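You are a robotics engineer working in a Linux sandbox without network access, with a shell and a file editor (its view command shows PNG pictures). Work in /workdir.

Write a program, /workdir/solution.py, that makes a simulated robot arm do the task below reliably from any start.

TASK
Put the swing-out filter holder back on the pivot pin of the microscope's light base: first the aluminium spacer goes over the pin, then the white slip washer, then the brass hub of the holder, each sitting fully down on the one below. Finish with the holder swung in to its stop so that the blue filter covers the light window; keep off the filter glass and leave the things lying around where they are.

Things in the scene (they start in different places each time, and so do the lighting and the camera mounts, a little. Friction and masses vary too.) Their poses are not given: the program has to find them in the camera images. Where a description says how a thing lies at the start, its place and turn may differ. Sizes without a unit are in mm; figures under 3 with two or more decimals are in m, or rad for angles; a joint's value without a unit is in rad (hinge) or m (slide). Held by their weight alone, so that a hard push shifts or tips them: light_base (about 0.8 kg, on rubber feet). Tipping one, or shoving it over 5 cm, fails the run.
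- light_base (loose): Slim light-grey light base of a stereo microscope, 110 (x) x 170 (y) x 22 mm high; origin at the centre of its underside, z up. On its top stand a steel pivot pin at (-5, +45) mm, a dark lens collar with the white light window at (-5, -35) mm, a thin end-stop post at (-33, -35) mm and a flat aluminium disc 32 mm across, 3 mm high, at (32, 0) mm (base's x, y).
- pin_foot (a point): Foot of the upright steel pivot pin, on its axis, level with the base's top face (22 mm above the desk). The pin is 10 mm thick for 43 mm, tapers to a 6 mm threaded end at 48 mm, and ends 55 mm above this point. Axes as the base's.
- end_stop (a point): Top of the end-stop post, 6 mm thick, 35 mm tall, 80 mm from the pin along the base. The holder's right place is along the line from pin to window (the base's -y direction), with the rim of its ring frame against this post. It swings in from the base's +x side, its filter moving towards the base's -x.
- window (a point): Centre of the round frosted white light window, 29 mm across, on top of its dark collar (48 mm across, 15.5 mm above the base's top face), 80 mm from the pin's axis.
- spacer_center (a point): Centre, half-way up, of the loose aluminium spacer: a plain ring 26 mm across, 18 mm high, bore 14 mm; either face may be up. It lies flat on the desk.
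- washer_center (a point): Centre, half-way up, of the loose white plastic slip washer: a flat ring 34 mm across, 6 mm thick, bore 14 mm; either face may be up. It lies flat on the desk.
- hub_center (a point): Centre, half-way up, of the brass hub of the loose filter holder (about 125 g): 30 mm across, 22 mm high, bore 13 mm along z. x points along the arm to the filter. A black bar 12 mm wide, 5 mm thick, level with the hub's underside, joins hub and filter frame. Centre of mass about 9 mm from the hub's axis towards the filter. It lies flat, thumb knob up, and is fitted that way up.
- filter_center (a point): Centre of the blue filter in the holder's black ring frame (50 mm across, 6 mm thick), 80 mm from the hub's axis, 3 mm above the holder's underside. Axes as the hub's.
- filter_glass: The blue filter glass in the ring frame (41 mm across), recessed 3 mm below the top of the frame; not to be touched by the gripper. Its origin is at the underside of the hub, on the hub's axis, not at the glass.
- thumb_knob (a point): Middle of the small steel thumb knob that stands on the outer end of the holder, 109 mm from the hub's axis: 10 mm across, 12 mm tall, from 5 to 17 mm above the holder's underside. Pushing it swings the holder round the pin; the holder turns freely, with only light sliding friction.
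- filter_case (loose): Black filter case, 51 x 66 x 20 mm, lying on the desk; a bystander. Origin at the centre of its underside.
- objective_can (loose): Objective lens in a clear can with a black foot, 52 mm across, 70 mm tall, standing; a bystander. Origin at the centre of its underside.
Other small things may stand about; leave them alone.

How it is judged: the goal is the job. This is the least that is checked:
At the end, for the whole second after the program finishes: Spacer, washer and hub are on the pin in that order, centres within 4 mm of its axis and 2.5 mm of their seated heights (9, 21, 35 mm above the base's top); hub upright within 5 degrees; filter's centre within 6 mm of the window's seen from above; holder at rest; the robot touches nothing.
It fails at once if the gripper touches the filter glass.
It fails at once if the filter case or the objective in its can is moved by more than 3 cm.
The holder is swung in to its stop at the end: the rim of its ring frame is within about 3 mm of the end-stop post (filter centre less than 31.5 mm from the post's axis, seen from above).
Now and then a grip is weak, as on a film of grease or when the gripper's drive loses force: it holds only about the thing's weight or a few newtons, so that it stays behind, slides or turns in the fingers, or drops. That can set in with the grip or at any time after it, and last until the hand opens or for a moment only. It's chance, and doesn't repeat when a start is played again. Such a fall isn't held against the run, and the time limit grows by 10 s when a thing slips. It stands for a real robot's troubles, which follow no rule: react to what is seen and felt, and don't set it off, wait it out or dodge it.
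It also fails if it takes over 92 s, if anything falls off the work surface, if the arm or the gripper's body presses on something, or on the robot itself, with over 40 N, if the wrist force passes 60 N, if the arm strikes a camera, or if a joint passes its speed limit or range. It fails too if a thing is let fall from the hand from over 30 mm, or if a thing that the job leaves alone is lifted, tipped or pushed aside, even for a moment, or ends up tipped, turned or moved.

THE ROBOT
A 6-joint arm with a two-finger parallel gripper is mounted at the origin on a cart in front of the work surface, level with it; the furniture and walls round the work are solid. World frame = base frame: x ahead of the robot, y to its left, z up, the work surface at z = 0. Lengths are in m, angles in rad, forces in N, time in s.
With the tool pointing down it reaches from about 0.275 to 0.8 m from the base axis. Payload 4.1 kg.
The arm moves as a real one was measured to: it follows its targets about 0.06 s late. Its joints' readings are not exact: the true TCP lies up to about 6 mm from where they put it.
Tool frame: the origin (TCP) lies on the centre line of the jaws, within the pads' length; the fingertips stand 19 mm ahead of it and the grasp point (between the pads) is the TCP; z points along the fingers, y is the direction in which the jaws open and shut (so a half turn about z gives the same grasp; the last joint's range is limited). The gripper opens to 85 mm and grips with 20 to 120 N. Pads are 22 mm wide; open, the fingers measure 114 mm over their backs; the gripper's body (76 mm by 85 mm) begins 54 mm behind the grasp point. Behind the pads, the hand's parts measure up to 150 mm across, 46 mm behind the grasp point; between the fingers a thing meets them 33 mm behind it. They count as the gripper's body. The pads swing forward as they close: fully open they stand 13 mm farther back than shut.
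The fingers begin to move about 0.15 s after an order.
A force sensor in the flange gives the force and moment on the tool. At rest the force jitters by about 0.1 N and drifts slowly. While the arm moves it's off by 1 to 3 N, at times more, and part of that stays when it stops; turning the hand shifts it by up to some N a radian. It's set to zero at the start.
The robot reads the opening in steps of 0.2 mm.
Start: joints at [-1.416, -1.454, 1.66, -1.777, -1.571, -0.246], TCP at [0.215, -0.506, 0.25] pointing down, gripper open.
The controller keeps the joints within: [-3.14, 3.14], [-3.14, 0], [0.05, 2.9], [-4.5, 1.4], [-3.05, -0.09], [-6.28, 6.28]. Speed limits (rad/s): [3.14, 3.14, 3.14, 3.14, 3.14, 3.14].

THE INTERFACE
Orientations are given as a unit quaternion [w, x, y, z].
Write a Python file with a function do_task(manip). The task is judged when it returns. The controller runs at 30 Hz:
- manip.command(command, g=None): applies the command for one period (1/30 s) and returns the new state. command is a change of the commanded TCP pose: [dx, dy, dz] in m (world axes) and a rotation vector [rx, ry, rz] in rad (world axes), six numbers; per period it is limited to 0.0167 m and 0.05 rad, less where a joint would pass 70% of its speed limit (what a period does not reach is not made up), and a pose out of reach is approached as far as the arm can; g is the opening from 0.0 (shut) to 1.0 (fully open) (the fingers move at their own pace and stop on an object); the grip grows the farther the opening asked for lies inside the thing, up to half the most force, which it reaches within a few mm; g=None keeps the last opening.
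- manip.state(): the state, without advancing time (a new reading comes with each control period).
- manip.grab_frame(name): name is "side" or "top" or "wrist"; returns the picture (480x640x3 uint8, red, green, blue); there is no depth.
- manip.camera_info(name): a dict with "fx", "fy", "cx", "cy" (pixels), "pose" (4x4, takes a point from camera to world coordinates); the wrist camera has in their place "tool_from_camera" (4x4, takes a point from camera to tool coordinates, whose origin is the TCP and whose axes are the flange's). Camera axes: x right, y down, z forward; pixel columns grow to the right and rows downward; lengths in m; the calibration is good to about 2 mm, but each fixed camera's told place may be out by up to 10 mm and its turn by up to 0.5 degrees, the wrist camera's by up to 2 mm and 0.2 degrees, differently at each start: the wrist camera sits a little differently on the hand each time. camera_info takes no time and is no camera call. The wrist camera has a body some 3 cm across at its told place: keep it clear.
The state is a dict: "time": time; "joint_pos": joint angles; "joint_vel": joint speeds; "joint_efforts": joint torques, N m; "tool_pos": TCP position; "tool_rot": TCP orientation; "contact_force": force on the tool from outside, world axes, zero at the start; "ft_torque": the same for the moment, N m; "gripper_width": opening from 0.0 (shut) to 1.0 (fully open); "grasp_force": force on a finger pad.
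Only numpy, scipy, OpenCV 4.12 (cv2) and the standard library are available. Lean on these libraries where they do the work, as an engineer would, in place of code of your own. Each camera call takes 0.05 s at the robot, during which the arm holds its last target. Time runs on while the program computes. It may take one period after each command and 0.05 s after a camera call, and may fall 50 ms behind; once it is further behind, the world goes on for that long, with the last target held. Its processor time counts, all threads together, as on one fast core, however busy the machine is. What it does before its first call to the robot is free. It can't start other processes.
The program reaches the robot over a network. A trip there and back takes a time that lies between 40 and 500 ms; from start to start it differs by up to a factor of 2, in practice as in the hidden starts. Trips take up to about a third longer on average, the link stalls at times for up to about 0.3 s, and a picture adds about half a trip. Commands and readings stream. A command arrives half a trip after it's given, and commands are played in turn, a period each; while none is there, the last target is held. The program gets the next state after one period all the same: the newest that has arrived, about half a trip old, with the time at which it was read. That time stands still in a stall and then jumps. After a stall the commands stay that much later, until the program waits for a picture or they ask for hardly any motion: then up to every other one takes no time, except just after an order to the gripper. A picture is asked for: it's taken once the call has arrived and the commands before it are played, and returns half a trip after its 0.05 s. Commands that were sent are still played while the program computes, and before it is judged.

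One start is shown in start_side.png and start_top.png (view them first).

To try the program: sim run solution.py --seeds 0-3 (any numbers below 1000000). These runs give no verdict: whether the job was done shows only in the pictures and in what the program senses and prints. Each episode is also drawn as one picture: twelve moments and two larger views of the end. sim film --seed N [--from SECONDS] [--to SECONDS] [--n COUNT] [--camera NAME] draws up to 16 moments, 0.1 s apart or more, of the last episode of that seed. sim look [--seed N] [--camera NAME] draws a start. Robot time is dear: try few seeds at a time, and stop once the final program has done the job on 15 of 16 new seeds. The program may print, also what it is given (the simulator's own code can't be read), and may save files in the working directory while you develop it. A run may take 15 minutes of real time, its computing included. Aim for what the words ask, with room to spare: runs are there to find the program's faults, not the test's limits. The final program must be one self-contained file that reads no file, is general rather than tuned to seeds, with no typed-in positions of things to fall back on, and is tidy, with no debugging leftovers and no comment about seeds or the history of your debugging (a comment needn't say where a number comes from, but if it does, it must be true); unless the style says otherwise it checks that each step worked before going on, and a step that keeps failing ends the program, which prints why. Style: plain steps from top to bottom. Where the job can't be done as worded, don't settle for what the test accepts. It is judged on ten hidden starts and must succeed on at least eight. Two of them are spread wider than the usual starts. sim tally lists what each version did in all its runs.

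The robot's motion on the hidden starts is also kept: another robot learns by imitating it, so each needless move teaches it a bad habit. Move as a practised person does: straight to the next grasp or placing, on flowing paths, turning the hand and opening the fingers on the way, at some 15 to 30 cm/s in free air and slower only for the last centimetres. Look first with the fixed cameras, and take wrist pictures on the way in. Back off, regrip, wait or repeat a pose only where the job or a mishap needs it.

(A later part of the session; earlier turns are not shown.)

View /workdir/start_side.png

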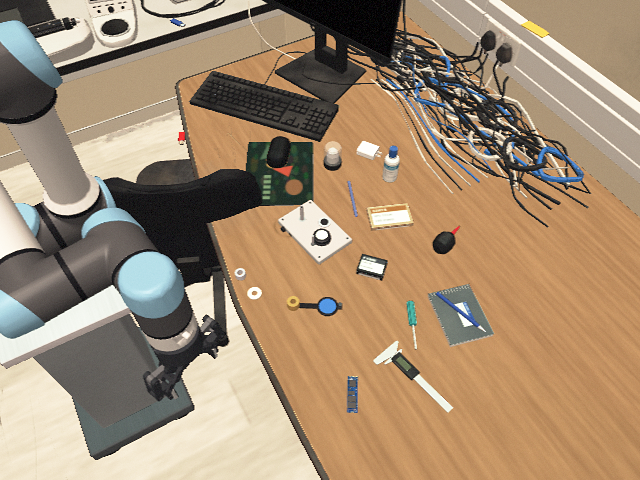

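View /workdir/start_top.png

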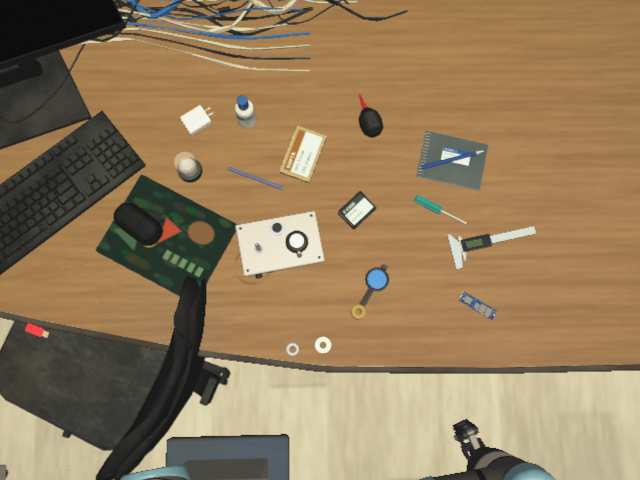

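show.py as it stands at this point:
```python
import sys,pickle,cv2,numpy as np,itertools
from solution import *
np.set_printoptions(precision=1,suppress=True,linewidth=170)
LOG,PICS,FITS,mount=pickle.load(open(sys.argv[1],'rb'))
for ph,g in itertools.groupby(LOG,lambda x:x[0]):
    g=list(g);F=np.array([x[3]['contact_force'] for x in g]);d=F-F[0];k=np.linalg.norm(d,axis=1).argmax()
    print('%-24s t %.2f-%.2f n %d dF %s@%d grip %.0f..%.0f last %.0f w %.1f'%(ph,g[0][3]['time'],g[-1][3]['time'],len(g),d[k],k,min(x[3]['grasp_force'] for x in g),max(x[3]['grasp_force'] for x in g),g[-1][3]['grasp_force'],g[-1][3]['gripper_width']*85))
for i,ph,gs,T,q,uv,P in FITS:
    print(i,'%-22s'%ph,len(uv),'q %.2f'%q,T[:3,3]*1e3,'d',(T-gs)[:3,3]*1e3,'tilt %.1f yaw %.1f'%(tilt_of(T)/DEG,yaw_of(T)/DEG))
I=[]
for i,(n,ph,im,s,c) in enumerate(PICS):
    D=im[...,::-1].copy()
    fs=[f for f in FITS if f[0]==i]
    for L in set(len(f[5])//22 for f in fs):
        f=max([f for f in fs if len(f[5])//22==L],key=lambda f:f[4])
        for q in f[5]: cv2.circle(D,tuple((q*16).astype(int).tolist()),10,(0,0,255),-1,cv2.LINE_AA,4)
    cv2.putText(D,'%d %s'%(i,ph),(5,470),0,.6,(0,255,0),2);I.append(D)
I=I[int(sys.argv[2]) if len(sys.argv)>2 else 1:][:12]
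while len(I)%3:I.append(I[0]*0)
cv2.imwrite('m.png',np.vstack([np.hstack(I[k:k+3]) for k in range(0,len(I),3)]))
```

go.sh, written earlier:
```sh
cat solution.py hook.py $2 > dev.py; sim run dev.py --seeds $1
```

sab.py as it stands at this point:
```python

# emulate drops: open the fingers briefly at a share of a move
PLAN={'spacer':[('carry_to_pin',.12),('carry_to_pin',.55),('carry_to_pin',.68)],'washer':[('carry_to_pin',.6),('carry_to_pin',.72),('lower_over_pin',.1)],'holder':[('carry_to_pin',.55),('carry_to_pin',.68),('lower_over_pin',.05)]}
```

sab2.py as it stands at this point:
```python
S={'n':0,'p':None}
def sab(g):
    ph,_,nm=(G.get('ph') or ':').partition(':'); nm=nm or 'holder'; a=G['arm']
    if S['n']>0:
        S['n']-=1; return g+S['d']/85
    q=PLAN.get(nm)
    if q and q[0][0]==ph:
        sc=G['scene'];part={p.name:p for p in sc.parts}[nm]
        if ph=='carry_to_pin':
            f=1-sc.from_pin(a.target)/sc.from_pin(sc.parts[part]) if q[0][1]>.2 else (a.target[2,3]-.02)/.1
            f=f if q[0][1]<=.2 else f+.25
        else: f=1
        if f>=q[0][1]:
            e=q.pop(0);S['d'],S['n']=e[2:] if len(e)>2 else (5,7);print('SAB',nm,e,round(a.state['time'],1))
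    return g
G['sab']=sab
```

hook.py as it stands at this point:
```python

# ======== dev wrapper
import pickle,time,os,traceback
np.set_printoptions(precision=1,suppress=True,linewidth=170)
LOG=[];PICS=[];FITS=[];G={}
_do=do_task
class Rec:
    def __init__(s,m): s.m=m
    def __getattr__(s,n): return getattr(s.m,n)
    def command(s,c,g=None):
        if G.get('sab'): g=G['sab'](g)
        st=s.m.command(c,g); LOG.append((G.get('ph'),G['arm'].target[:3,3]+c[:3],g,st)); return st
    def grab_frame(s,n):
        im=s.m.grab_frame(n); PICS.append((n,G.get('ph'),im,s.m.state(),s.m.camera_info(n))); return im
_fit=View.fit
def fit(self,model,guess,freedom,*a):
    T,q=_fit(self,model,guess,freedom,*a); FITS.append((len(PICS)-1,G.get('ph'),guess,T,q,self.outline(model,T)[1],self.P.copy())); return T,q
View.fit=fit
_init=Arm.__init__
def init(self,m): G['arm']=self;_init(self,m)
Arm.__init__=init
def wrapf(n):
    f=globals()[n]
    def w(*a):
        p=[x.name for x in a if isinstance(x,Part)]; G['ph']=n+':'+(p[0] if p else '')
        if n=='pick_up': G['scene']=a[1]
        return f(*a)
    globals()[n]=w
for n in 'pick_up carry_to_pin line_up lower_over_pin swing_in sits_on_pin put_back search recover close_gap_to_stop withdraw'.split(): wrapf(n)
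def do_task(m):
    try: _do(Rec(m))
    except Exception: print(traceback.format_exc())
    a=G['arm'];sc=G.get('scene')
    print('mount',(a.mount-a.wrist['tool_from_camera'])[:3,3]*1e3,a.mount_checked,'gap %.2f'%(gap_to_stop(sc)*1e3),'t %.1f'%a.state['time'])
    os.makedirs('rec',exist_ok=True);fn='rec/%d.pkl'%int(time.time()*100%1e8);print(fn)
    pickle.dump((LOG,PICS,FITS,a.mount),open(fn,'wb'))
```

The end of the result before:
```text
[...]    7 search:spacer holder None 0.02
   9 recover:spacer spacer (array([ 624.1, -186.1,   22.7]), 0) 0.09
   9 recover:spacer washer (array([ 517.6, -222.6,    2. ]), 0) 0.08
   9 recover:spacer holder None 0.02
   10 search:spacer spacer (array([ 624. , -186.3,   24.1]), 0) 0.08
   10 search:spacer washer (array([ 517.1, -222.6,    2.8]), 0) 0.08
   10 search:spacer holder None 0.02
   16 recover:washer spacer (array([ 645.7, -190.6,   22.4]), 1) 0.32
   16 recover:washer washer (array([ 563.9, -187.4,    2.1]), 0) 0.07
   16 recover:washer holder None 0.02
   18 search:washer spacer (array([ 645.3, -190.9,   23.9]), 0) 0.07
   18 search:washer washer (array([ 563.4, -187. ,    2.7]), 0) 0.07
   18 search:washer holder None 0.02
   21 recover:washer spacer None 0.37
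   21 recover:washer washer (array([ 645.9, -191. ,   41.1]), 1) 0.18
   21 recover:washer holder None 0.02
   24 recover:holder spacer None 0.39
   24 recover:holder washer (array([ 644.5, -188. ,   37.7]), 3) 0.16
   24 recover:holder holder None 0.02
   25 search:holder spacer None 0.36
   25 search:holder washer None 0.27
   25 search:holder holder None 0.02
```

```bash
cd /workdir; cat > sab.py <<'E'

PLAN={'holder':[('carry_to_pin',.2,1.95,400),('carry_to_pin',.3,5,5),('swing_in',0,6,400)]}
E
python3 - <<'E'
s=open('sab2.py').read()
s=s.replace("    if S['n']>0:\n","    if g>.5: S['n']=0\n    if S['n']>0:\n").replace("    if q and q[0][0]==ph:","    if q and q[0][0]==ph and g<.5:")
open('sab2.py','w').write(s)
E
sh go.sh 6 sab.py sab2.py;  python3 show.py $(ls -t rec/*|head -1) 7| grep -v ' 176 q\|^line_up\|^sits\|^withd'
```

View /workdir/m.png

```text
seed 6: ran (4.35 s, 0.08 s of it while the program computed)
  peaks (forces smoothed over 0.04 s; joint_speed as a share of its limit): {'wrist_N': 3.2, 'joint_speed': 0.35}
  printed:
    Traceback (most recent call last):
      File "/workdir/dev.py", line 872, in do_task
        try: _do(Rec(m))
             ~~~^^^^^^^^
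      File "/workdir/dev.py", line 834, in do_task
        put_on_pin(arm, scene, SPACER)
        ~~~~~~~~~~^^^^^^^^^^^^^^^^^^^^
      File "/workdir/dev.py", line 783, in put_on_pin
        pick_up(arm, scene, part)
        ~~~~~~~^^^^^^^^^^^^^^^^^^
      File "/workdir/dev.py", line 868, in w
        return f(*a)
      File "/workdir/dev.py", line 614, in pick_up
        arm.check_mount(view)
        ~~~~~~~~~~~~~~~^^^^^^
      File "/workdir/dev.py", line 499, in check_mount
        seen, share = view.fit(pads, view.slide(pads, self.pose(), 16), SHIFTED, reaches=(4, 3, 2))
                      ~~~~~~~~^^^^^^^^^^^^^^^^^^^^^^^^^^^^^^^^^^^^^^^^^^^^^^^^^^^^^^^^^^^^^^^^^^^^^
    TypeError: fit() got an unexpected keyword argument 'reaches'
    
    mount [0. 0. 0.] False gap 182.09 t 3.0
    rec/21596532.pkl
seed 6 drawn, picture: /workdir/pics/film_10_6.png
1 run
pick_up:spacer           t 0.17-2.71 n 76 dF [ 3.6 -4.   0.6]@69 grip 0..0 last 0 w 47.0
Traceback (most recent call last):
  File "/workdir/show.py", line 20, in <module>
    cv2.imwrite('m.png',np.vstack([np.hstack(I[k:k+3]) for k in range(0,len(I),3)]))
                        ~~~~~~~~~^^^^^^^^^^^^^^^^^^^^^^^^^^^^^^^^^^^^^^^^^^^^^^^^^^
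ValueError: need at least one array to concatenate
```

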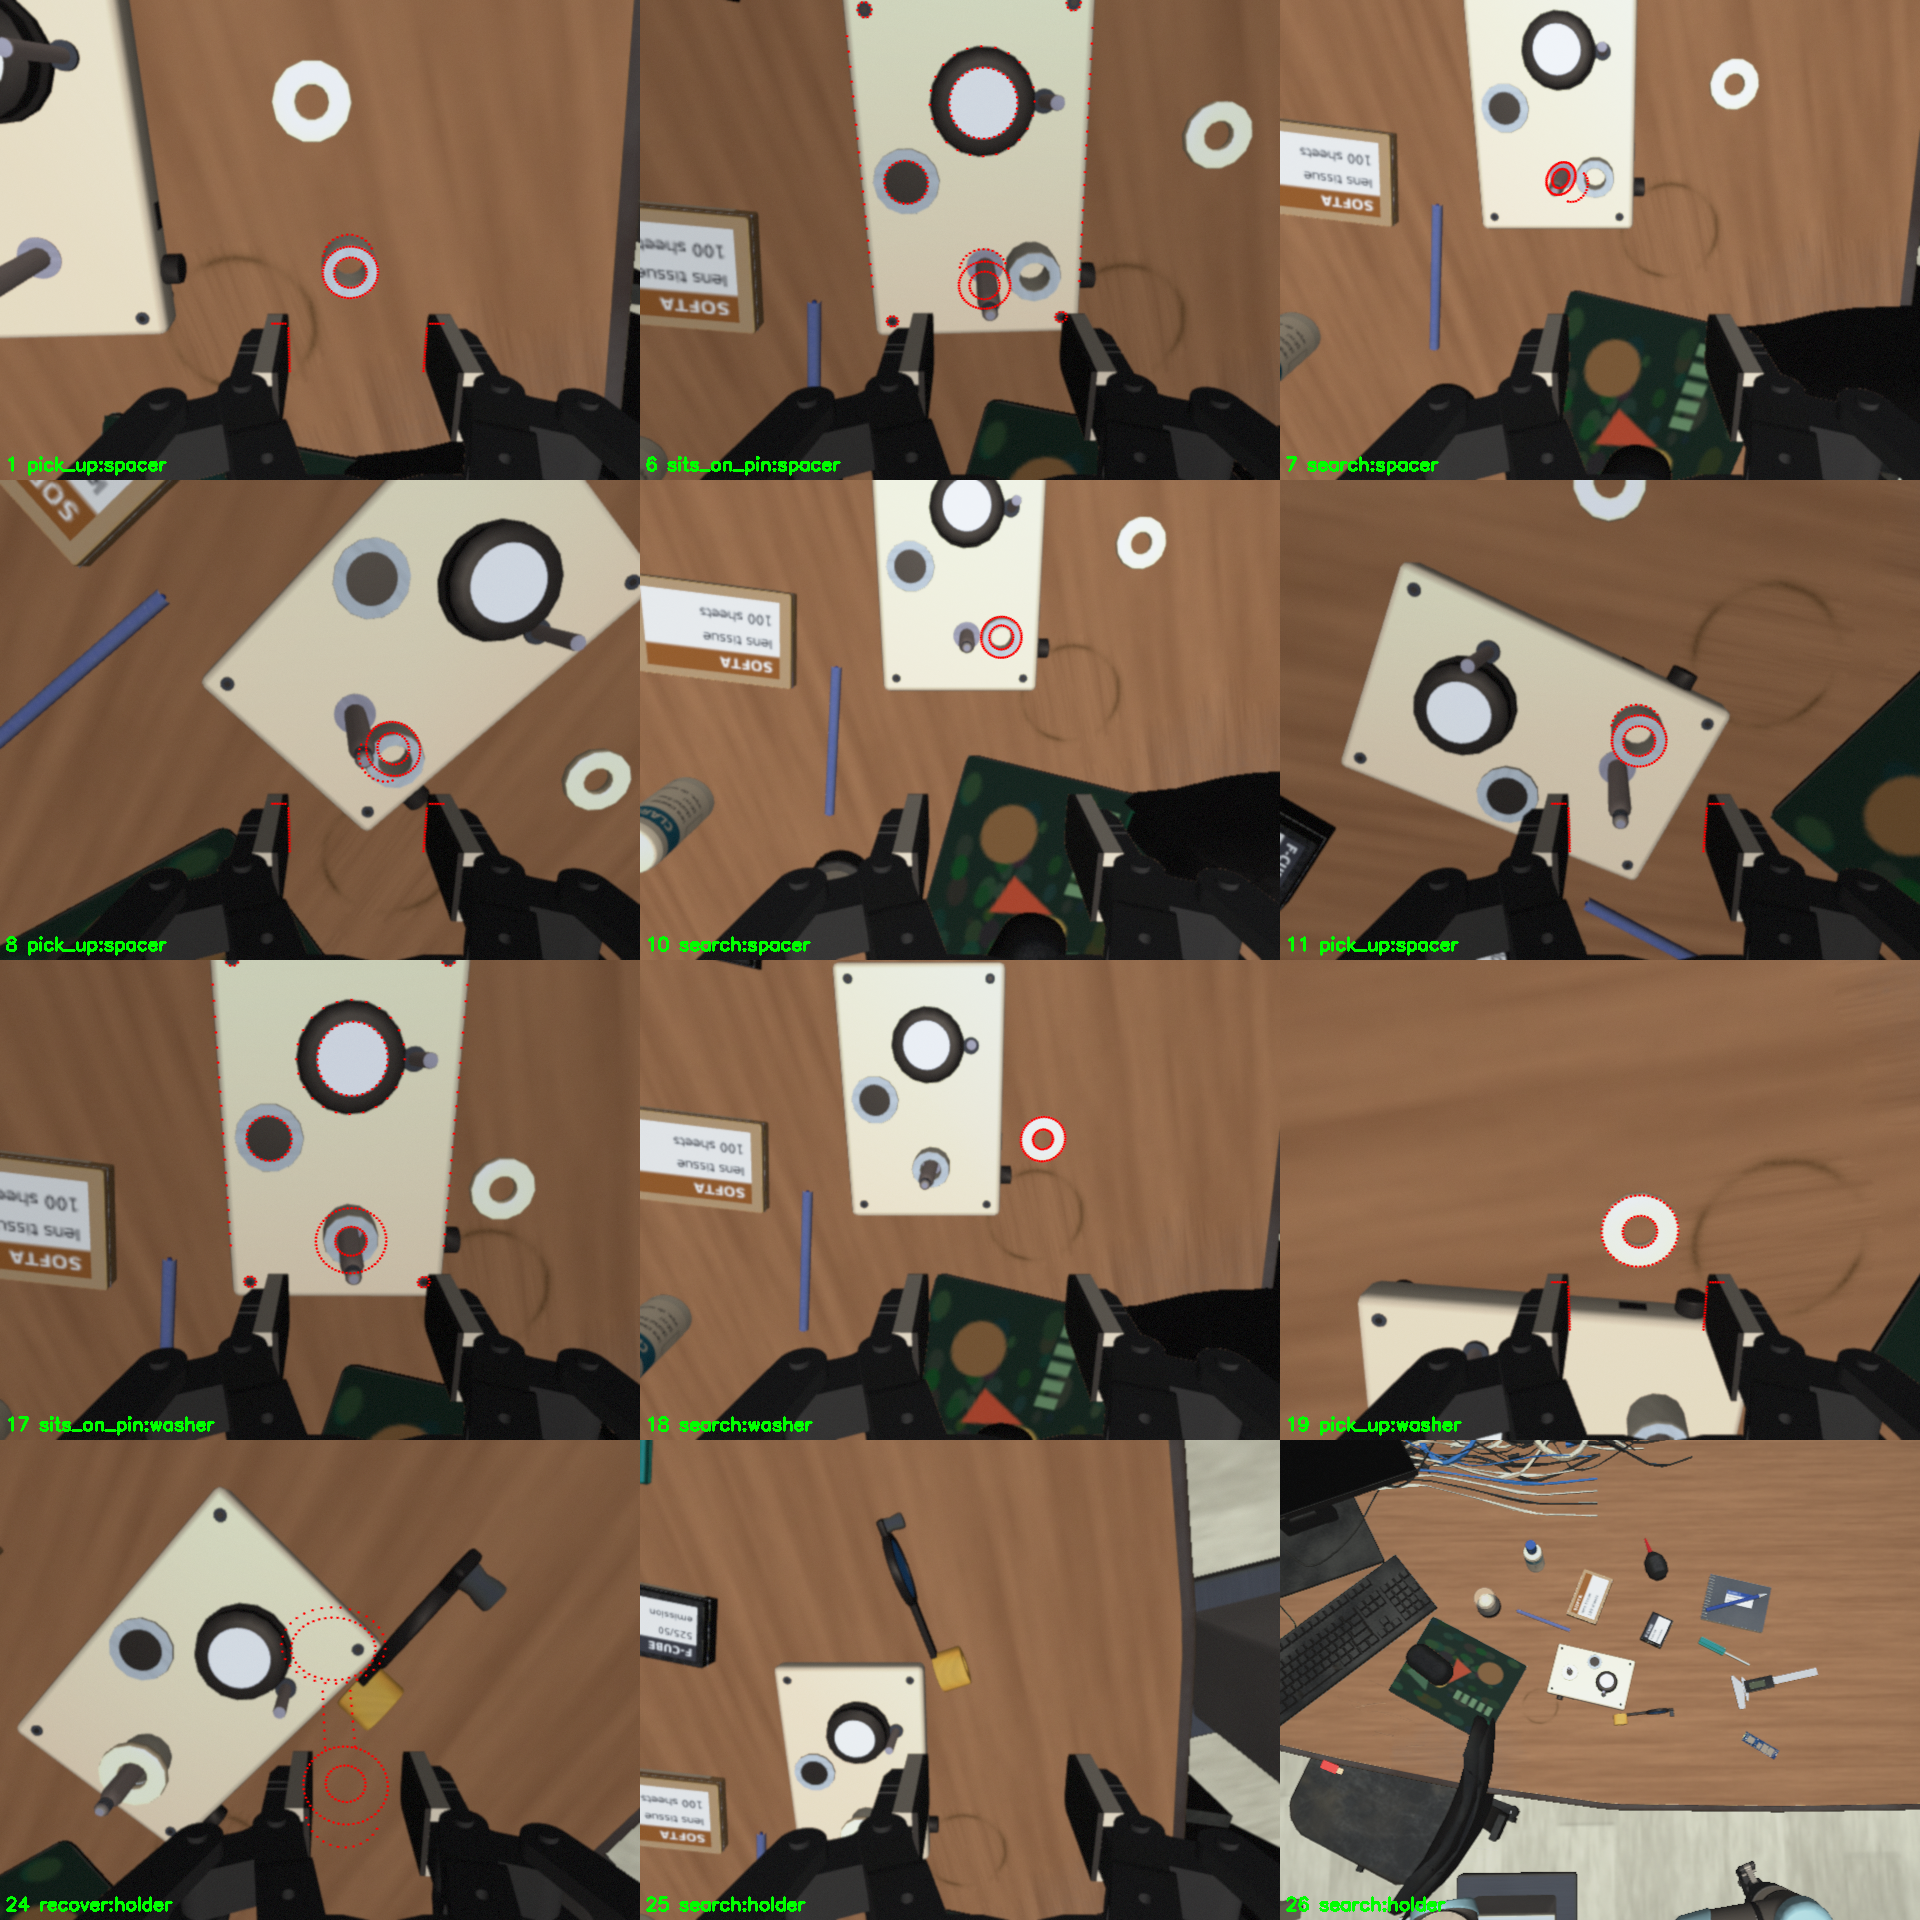

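```bash
cd /workdir; rm rec/21596532.pkl; sed -i 's/def fit(self,model,guess,freedom,\*a):/def fit(self,model,guess,freedom,*a,**k):/; s/_fit(self,model,guess,freedom,\*a)/_fit(self,model,guess,freedom,*a,**k)/' hook.py
sh go.sh 6 sab.py sab2.py;  python3 show.py $(ls -t rec/*|head -1) 7| grep -v ' 176 q\|^line_up\|^sits\|^withd'
```

```text
seed 6: stopped at 24.71 s: the force at the wrist passed 60 N (24.71 s, 0.5 s of it while the program computed)
  peaks (forces smoothed over 0.04 s; joint_speed as a share of its limit): {'wrist_N': 61.67, 'joint_speed': 0.35}
  printed:
    SAB holder ('carry_to_pin', 0.2, 1.95, 400) 16.4
    holder: the grip has gone weak
    holder: it is not where it was seen
    SAB holder ('carry_to_pin', 0.3, 5, 5) 22.6
    holder: the grip has gone weak
    holder: something is in the way
seed 6 drawn, picture: /workdir/pics/film_11_6.png
1 run
pick_up:spacer           t 0.12-4.12 n 111 dF [-0.2  0.5  9.1]@110 grip 0..20 last 20 w 24.3
carry_to_pin:spacer      t 4.16-4.69 n 17 dF [ 0.7  0.1 -4.5]@12 grip 0..33 last 0 w 27.3
recover:spacer           t 4.72-4.76 n 2 dF [ 1.5 -0.1  1.7]@1 grip 0..0 last 0 w 28.1
pick_up:spacer           t 4.97-6.79 n 51 dF [0.1 0.2 3.4]@50 grip 0..30 last 30 w 23.8
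carry_to_pin:spacer      t 6.83-8.06 n 38 dF [-0.7 -0.5 -3.9]@10 grip 0..31 last 0 w 28.1
recover:spacer           t 8.31-8.72 n 9 dF [ 0.1  0.2 -0.2]@5 grip 0..0 last 0 w 25.5
search:spacer            t 8.96-9.96 n 31 dF [ 0.7 -0.5 -2. ]@13 grip 0..0 last 0 w 47.0
pick_up:spacer           t 10.27-11.69 n 44 dF [-2.8 -0.3  1.2]@35 grip 0..0 last 0 w 47.0
recover:spacer           t 11.88-11.92 n 2 dF [-0.1 -0.3 -0.2]@1 grip 0..0 last 0 w 47.0
search:spacer            t 12.09-13.53 n 44 dF [ 2.3  0.7 -0.4]@37 grip 0..0 last 0 w 47.0
pick_up:spacer           t 13.78-20.30 n 190 dF [-3.  -0.4  3.6]@189 grip 0..32 last 32 w 24.0
carry_to_pin:spacer      t 20.33-22.07 n 53 dF [ 0.5 -0.6 -5.2]@13 grip 34..34 last 34 w 23.8
lower_over_pin:spacer    t 22.32-23.62 n 40 dF [-0.  -1.5  0.3]@7 grip 9..34 last 9 w 25.3
pick_up:washer           t 23.86-26.20 n 67 dF [-1.8  1.7  9.8]@66 grip 0..26 last 26 w 32.0
carry_to_pin:washer      t 26.23-27.47 n 38 dF [ 0.8 -0.4 -7.3]@11 grip 0..33 last 0 w 35.4
recover:washer           t 27.72-28.12 n 9 dF [ 0.2 -0.1  0.4]@1 grip 0..0 last 0 w 31.8
search:washer            t 28.36-29.36 n 31 dF [-0.6 -0.2 -2.1]@10 grip 0..0 last 0 w 47.0
pick_up:washer           t 29.57-32.80 n 93 dF [-0.1 -1.6  9.7]@92 grip 0..16 last 16 w 31.8
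carry_to_pin:washer      t 32.83-34.83 n 61 dF [ 0.8 -1.1 -5.7]@11 grip 29..30 last 29 w 31.0
lower_over_pin:washer    t 35.14-35.74 n 19 dF [0.7 1.  0.9]@8 grip 0..29 last 0 w 30.3
recover:washer           t 35.77-36.20 n 9 dF [0.5 0.1 0.9]@3 grip 0..0 last 0 w 32.8
pick_up:holder           t 36.43-39.81 n 92 dF [ 3.3  3.6 -0.1]@32 grip 0..26 last 26 w 27.9
carry_to_pin:holder      t 39.84-40.94 n 34 dF [-1.  -3.2 -3. ]@14 grip 0..33 last 0 w 32.1
recover:holder           t 40.98-41.01 n 2 dF [-0.5  0.6  0.1]@1 grip 0..0 last 0 w 32.1
put_back:holder          t 41.40-41.83 n 14 dF [0.7 0.8 0.5]@10 grip 0..0 last 0 w 27.1
search:holder            t 41.87-45.38 n 102 dF [ 5.1  1.  -0.1]@55 grip 0..0 last 0 w 47.0
1 pick_up:spacer         44 q 0.70 [ 520.6 -142.1   83.9] d [ 0.   1.1 -1.1] tilt 0.0 yaw 75.0
1 pick_up:spacer         102 q 1.00 [ 518.5 -149.4   -0.3] d [-0.2  0.7 -0.3] tilt 0.2 yaw -0.0
2 recover:spacer         102 q 1.00 [ 517.3 -148.8   -0.9] d [-0.4  0.4 -0.6] tilt 0.8 yaw 0.0
3 pick_up:spacer         44 q 0.73 [ 519.4 -139.7   71. ] d [ 0.1  1.3 -1.1] tilt 0.0 yaw 75.0
3 pick_up:spacer         102 q 1.00 [ 518.  -149.1   -0.6] d [-0.1 -0.1  0.3] tilt 0.5 yaw 0.0
6 sits_on_pin:spacer     102 q 0.26 [ 647.1 -190.4   21. ] d [ 0.3  1.4 -1.4] tilt 0.0 yaw -105.0
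7 search:spacer          103 q 0.55 [ 619.9 -194.2   10.1] d [-4.5 -9.5 10.1] tilt 16.0 yaw 6.1
7 search:spacer          102 q 0.59 [ 641.2 -183.6   -2.2] d [-5.   5.7 -2.2] tilt 29.5 yaw -4.7
7 search:spacer          95 q 0.53 [ 675.7 -246.2   13. ] d [-0.7 -1.2 13. ] tilt 10.2 yaw -1.6
7 search:spacer          101 q 0.52 [ 666.3 -245.6   30.2] d [-0.7 -3.1  8.2] tilt 10.6 yaw -1.8
7 search:spacer          102 q 0.49 [ 616.7 -195.5   21. ] d [-5.6 -6.8 -1. ] tilt 20.8 yaw 2.4
7 search:spacer          103 q 0.46 [ 639.2 -186.7   11.1] d [ -4.    6.  -10.9] tilt 26.3 yaw -3.2
7 search:spacer          102 q 0.50 [ 619.9 -195.7   13.9] d [ 3.8 -7.1 13.9] tilt 18.2 yaw 5.8
7 search:spacer          103 q 0.44 [ 619.4 -198.5    3.8] d [-4.1 -3.8  3.8] tilt 29.4 yaw 0.2
7 search:spacer          101 q 0.50 [ 627.1 -184.8   -3.6] d [-1.5  0.8 -3.6] tilt 17.4 yaw -2.4
7 search:spacer          103 q 0.42 [ 623.7 -179.2   -4.3] d [ 1.8  3.5 -4.3] tilt 37.5 yaw -3.2
7 search:spacer          103 q 0.56 [ 639.4 -181.7    3.4] d [-4.   7.   3.4] tilt 52.4 yaw -19.3
7 search:spacer          103 q 0.50 [ 657.  -197.6   -1.7] d [ 8.1 -1.6 -1.7] tilt 38.5 yaw 0.4
7 search:spacer          103 q 0.56 [ 659.1 -195.1   -2.5] d [ 4.2 -5.2 -2.5] tilt 41.0 yaw -9.3
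7 search:spacer          103 q 0.60 [ 642.5 -180.2   -0.3] d [-6.6  3.9 -0.3] tilt 40.7 yaw -1.9
8 pick_up:spacer         44 q 0.68 [ 637.5 -172.5   96.6] d [-0.9  0.8 -1.1] tilt 0.0 yaw 121.6
8 pick_up:spacer         101 q 0.50 [ 622.6 -181.1   14.5] d [ 6.  -5.3 14.8] tilt 33.9 yaw -0.1
8 pick_up:spacer         101 q 0.41 [ 622.6 -186.9    0.7] d [-1.5 -0.1  1. ] tilt 4.5 yaw -4.4
10 search:spacer          103 q 0.49 [ 623.  -195.8    7.9] d [  0.4 -10.    7.9] tilt 18.1 yaw 2.5
10 search:spacer          97 q 0.33 [ 598.5 -268.7   -0.4] d [-0.9 -1.2 -0.4] tilt 4.1 yaw 0.1
10 search:spacer          103 q 0.42 [ 651.4 -189.7   -5.7] d [ 5.1 -0.2 -5.7] tilt 20.1 yaw -0.7
10 search:spacer          88 q 0.85 [ 623.8 -190.8   41.2] d [ 1.3 -2.4 19.2] tilt 5.2 yaw -0.5
11 pick_up:spacer         44 q 0.73 [ 632.6 -188.7  113.1] d [ 1.   0.5 -1.1] tilt 0.0 yaw 11.7
11 pick_up:spacer         101 q 0.85 [ 620.9 -186.8   24.1] d [  6.1   0.8 -17.1] tilt 0.9 yaw 2.9
12 line_up:spacer         102 q 0.99 [ 643.9 -198.1   90.6] d [-0.2  1.3 -2.8] tilt 1.0 yaw -103.1
13 sits_on_pin:spacer     102 q 0.81 [ 645.6 -193.2   21.4] d [-0.2  0.4 -0.7] tilt 0.3 yaw -103.3
14 pick_up:washer         44 q 0.70 [ 517.5 -213.1   59.6] d [ 0.2  2.  -1.1] tilt 0.0 yaw 76.8
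14 pick_up:washer         88 q 1.00 [ 515.5 -224.4    0.8] d [ 0.2 -0.6  1.2] tilt 0.0 yaw 0.0
17 sits_on_pin:washer     88 q 0.36 [ 644.7 -193.5   33.9] d [-0.2  2.9 -6.5] tilt 0.0 yaw -103.2
18 search:washer          88 q 1.00 [ 562.8 -189.9    3.6] d [ 0.8 -1.4  3.6] tilt 1.1 yaw 0.0
19 pick_up:washer         44 q 0.66 [ 571.2 -190.8   63.4] d [ 0.5  0.2 -1.1] tilt 0.0 yaw -8.3
19 pick_up:washer         88 q 1.00 [ 560.6 -185.7    0.8] d [ 0.9  0.4 -2.7] tilt 0.2 yaw -0.0
20 line_up:washer         88 q 0.86 [ 645.4 -192.8   91.8] d [-0.1  0.8 -1.6] tilt 0.3 yaw -103.3
22 sits_on_pin:washer     88 q 0.89 [ 644.9 -193.6   39.7] d [-0.1 -0.1 -0.6] tilt 0.3 yaw -103.2
23 pick_up:holder         44 q 0.70 [ 442.6 -390.3   75.5] d [-0.6  0.3 -1.2] tilt 0.0 yaw 127.5
23 pick_up:holder         188 q 0.95 [ 454.  -399.6   -0.4] d [-0.3 -0.1 -0.1] tilt 0.1 yaw -50.8
24 recover:holder         190 q 0.10 [ 574.3 -279.    96.6] d [ 2.9 -4.4 -0.6] tilt 12.9 yaw -59.3
24 recover:holder         189 q 0.13 [ 570.2 -270.9  100.1] d [-0.  -2.7  2.9] tilt 1.0 yaw -65.0
24 recover:holder         189 q 0.07 [ 573.9 -277.7   95.6] d [ 0.7 -0.3 -1.6] tilt 5.6 yaw -50.8
24 recover:holder         189 q 0.10 [ 572.  -269.2  101. ] d [ 1.2 -1.3  3.7] tilt 1.5 yaw -73.5
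24 recover:holder         190 q 0.10 [ 572.6 -269.7   99.2] d [0.3 0.3 2. ] tilt 0.9 yaw -46.2
24 recover:holder         187 q 0.10 [ 572.3 -276.    95.9] d [ 0.  -0.1 -1.5] tilt 12.2 yaw -58.8
24 recover:holder         190 q 0.10 [ 574.1 -278.7   96.1] d [ 1.1 -1.4 -1.3] tilt 12.6 yaw -59.4
24 recover:holder         189 q 0.08 [ 569.  -270.4   97.3] d [ 0.5 -0.7 -0.8] tilt 10.7 yaw -60.8
24 recover:holder         190 q 0.10 [ 573.5 -272.1   98.5] d [0.2 0.4 0.4] tilt 18.9 yaw -59.2
24 recover:holder         187 q 0.12 [ 564.9 -258.    99.9] d [-1.6  1.1 -2.5] tilt 50.9 yaw -57.6
24 recover:holder         189 q 0.14 [ 565.6 -258.5   96.7] d [-3.9  3.7 -7.8] tilt 56.2 yaw -57.8
24 put_back:holder        191 q 0.00 [ 460.5 -385.9   -0.4] d [0. 0. 0.] tilt 0.0 yaw -50.8
```

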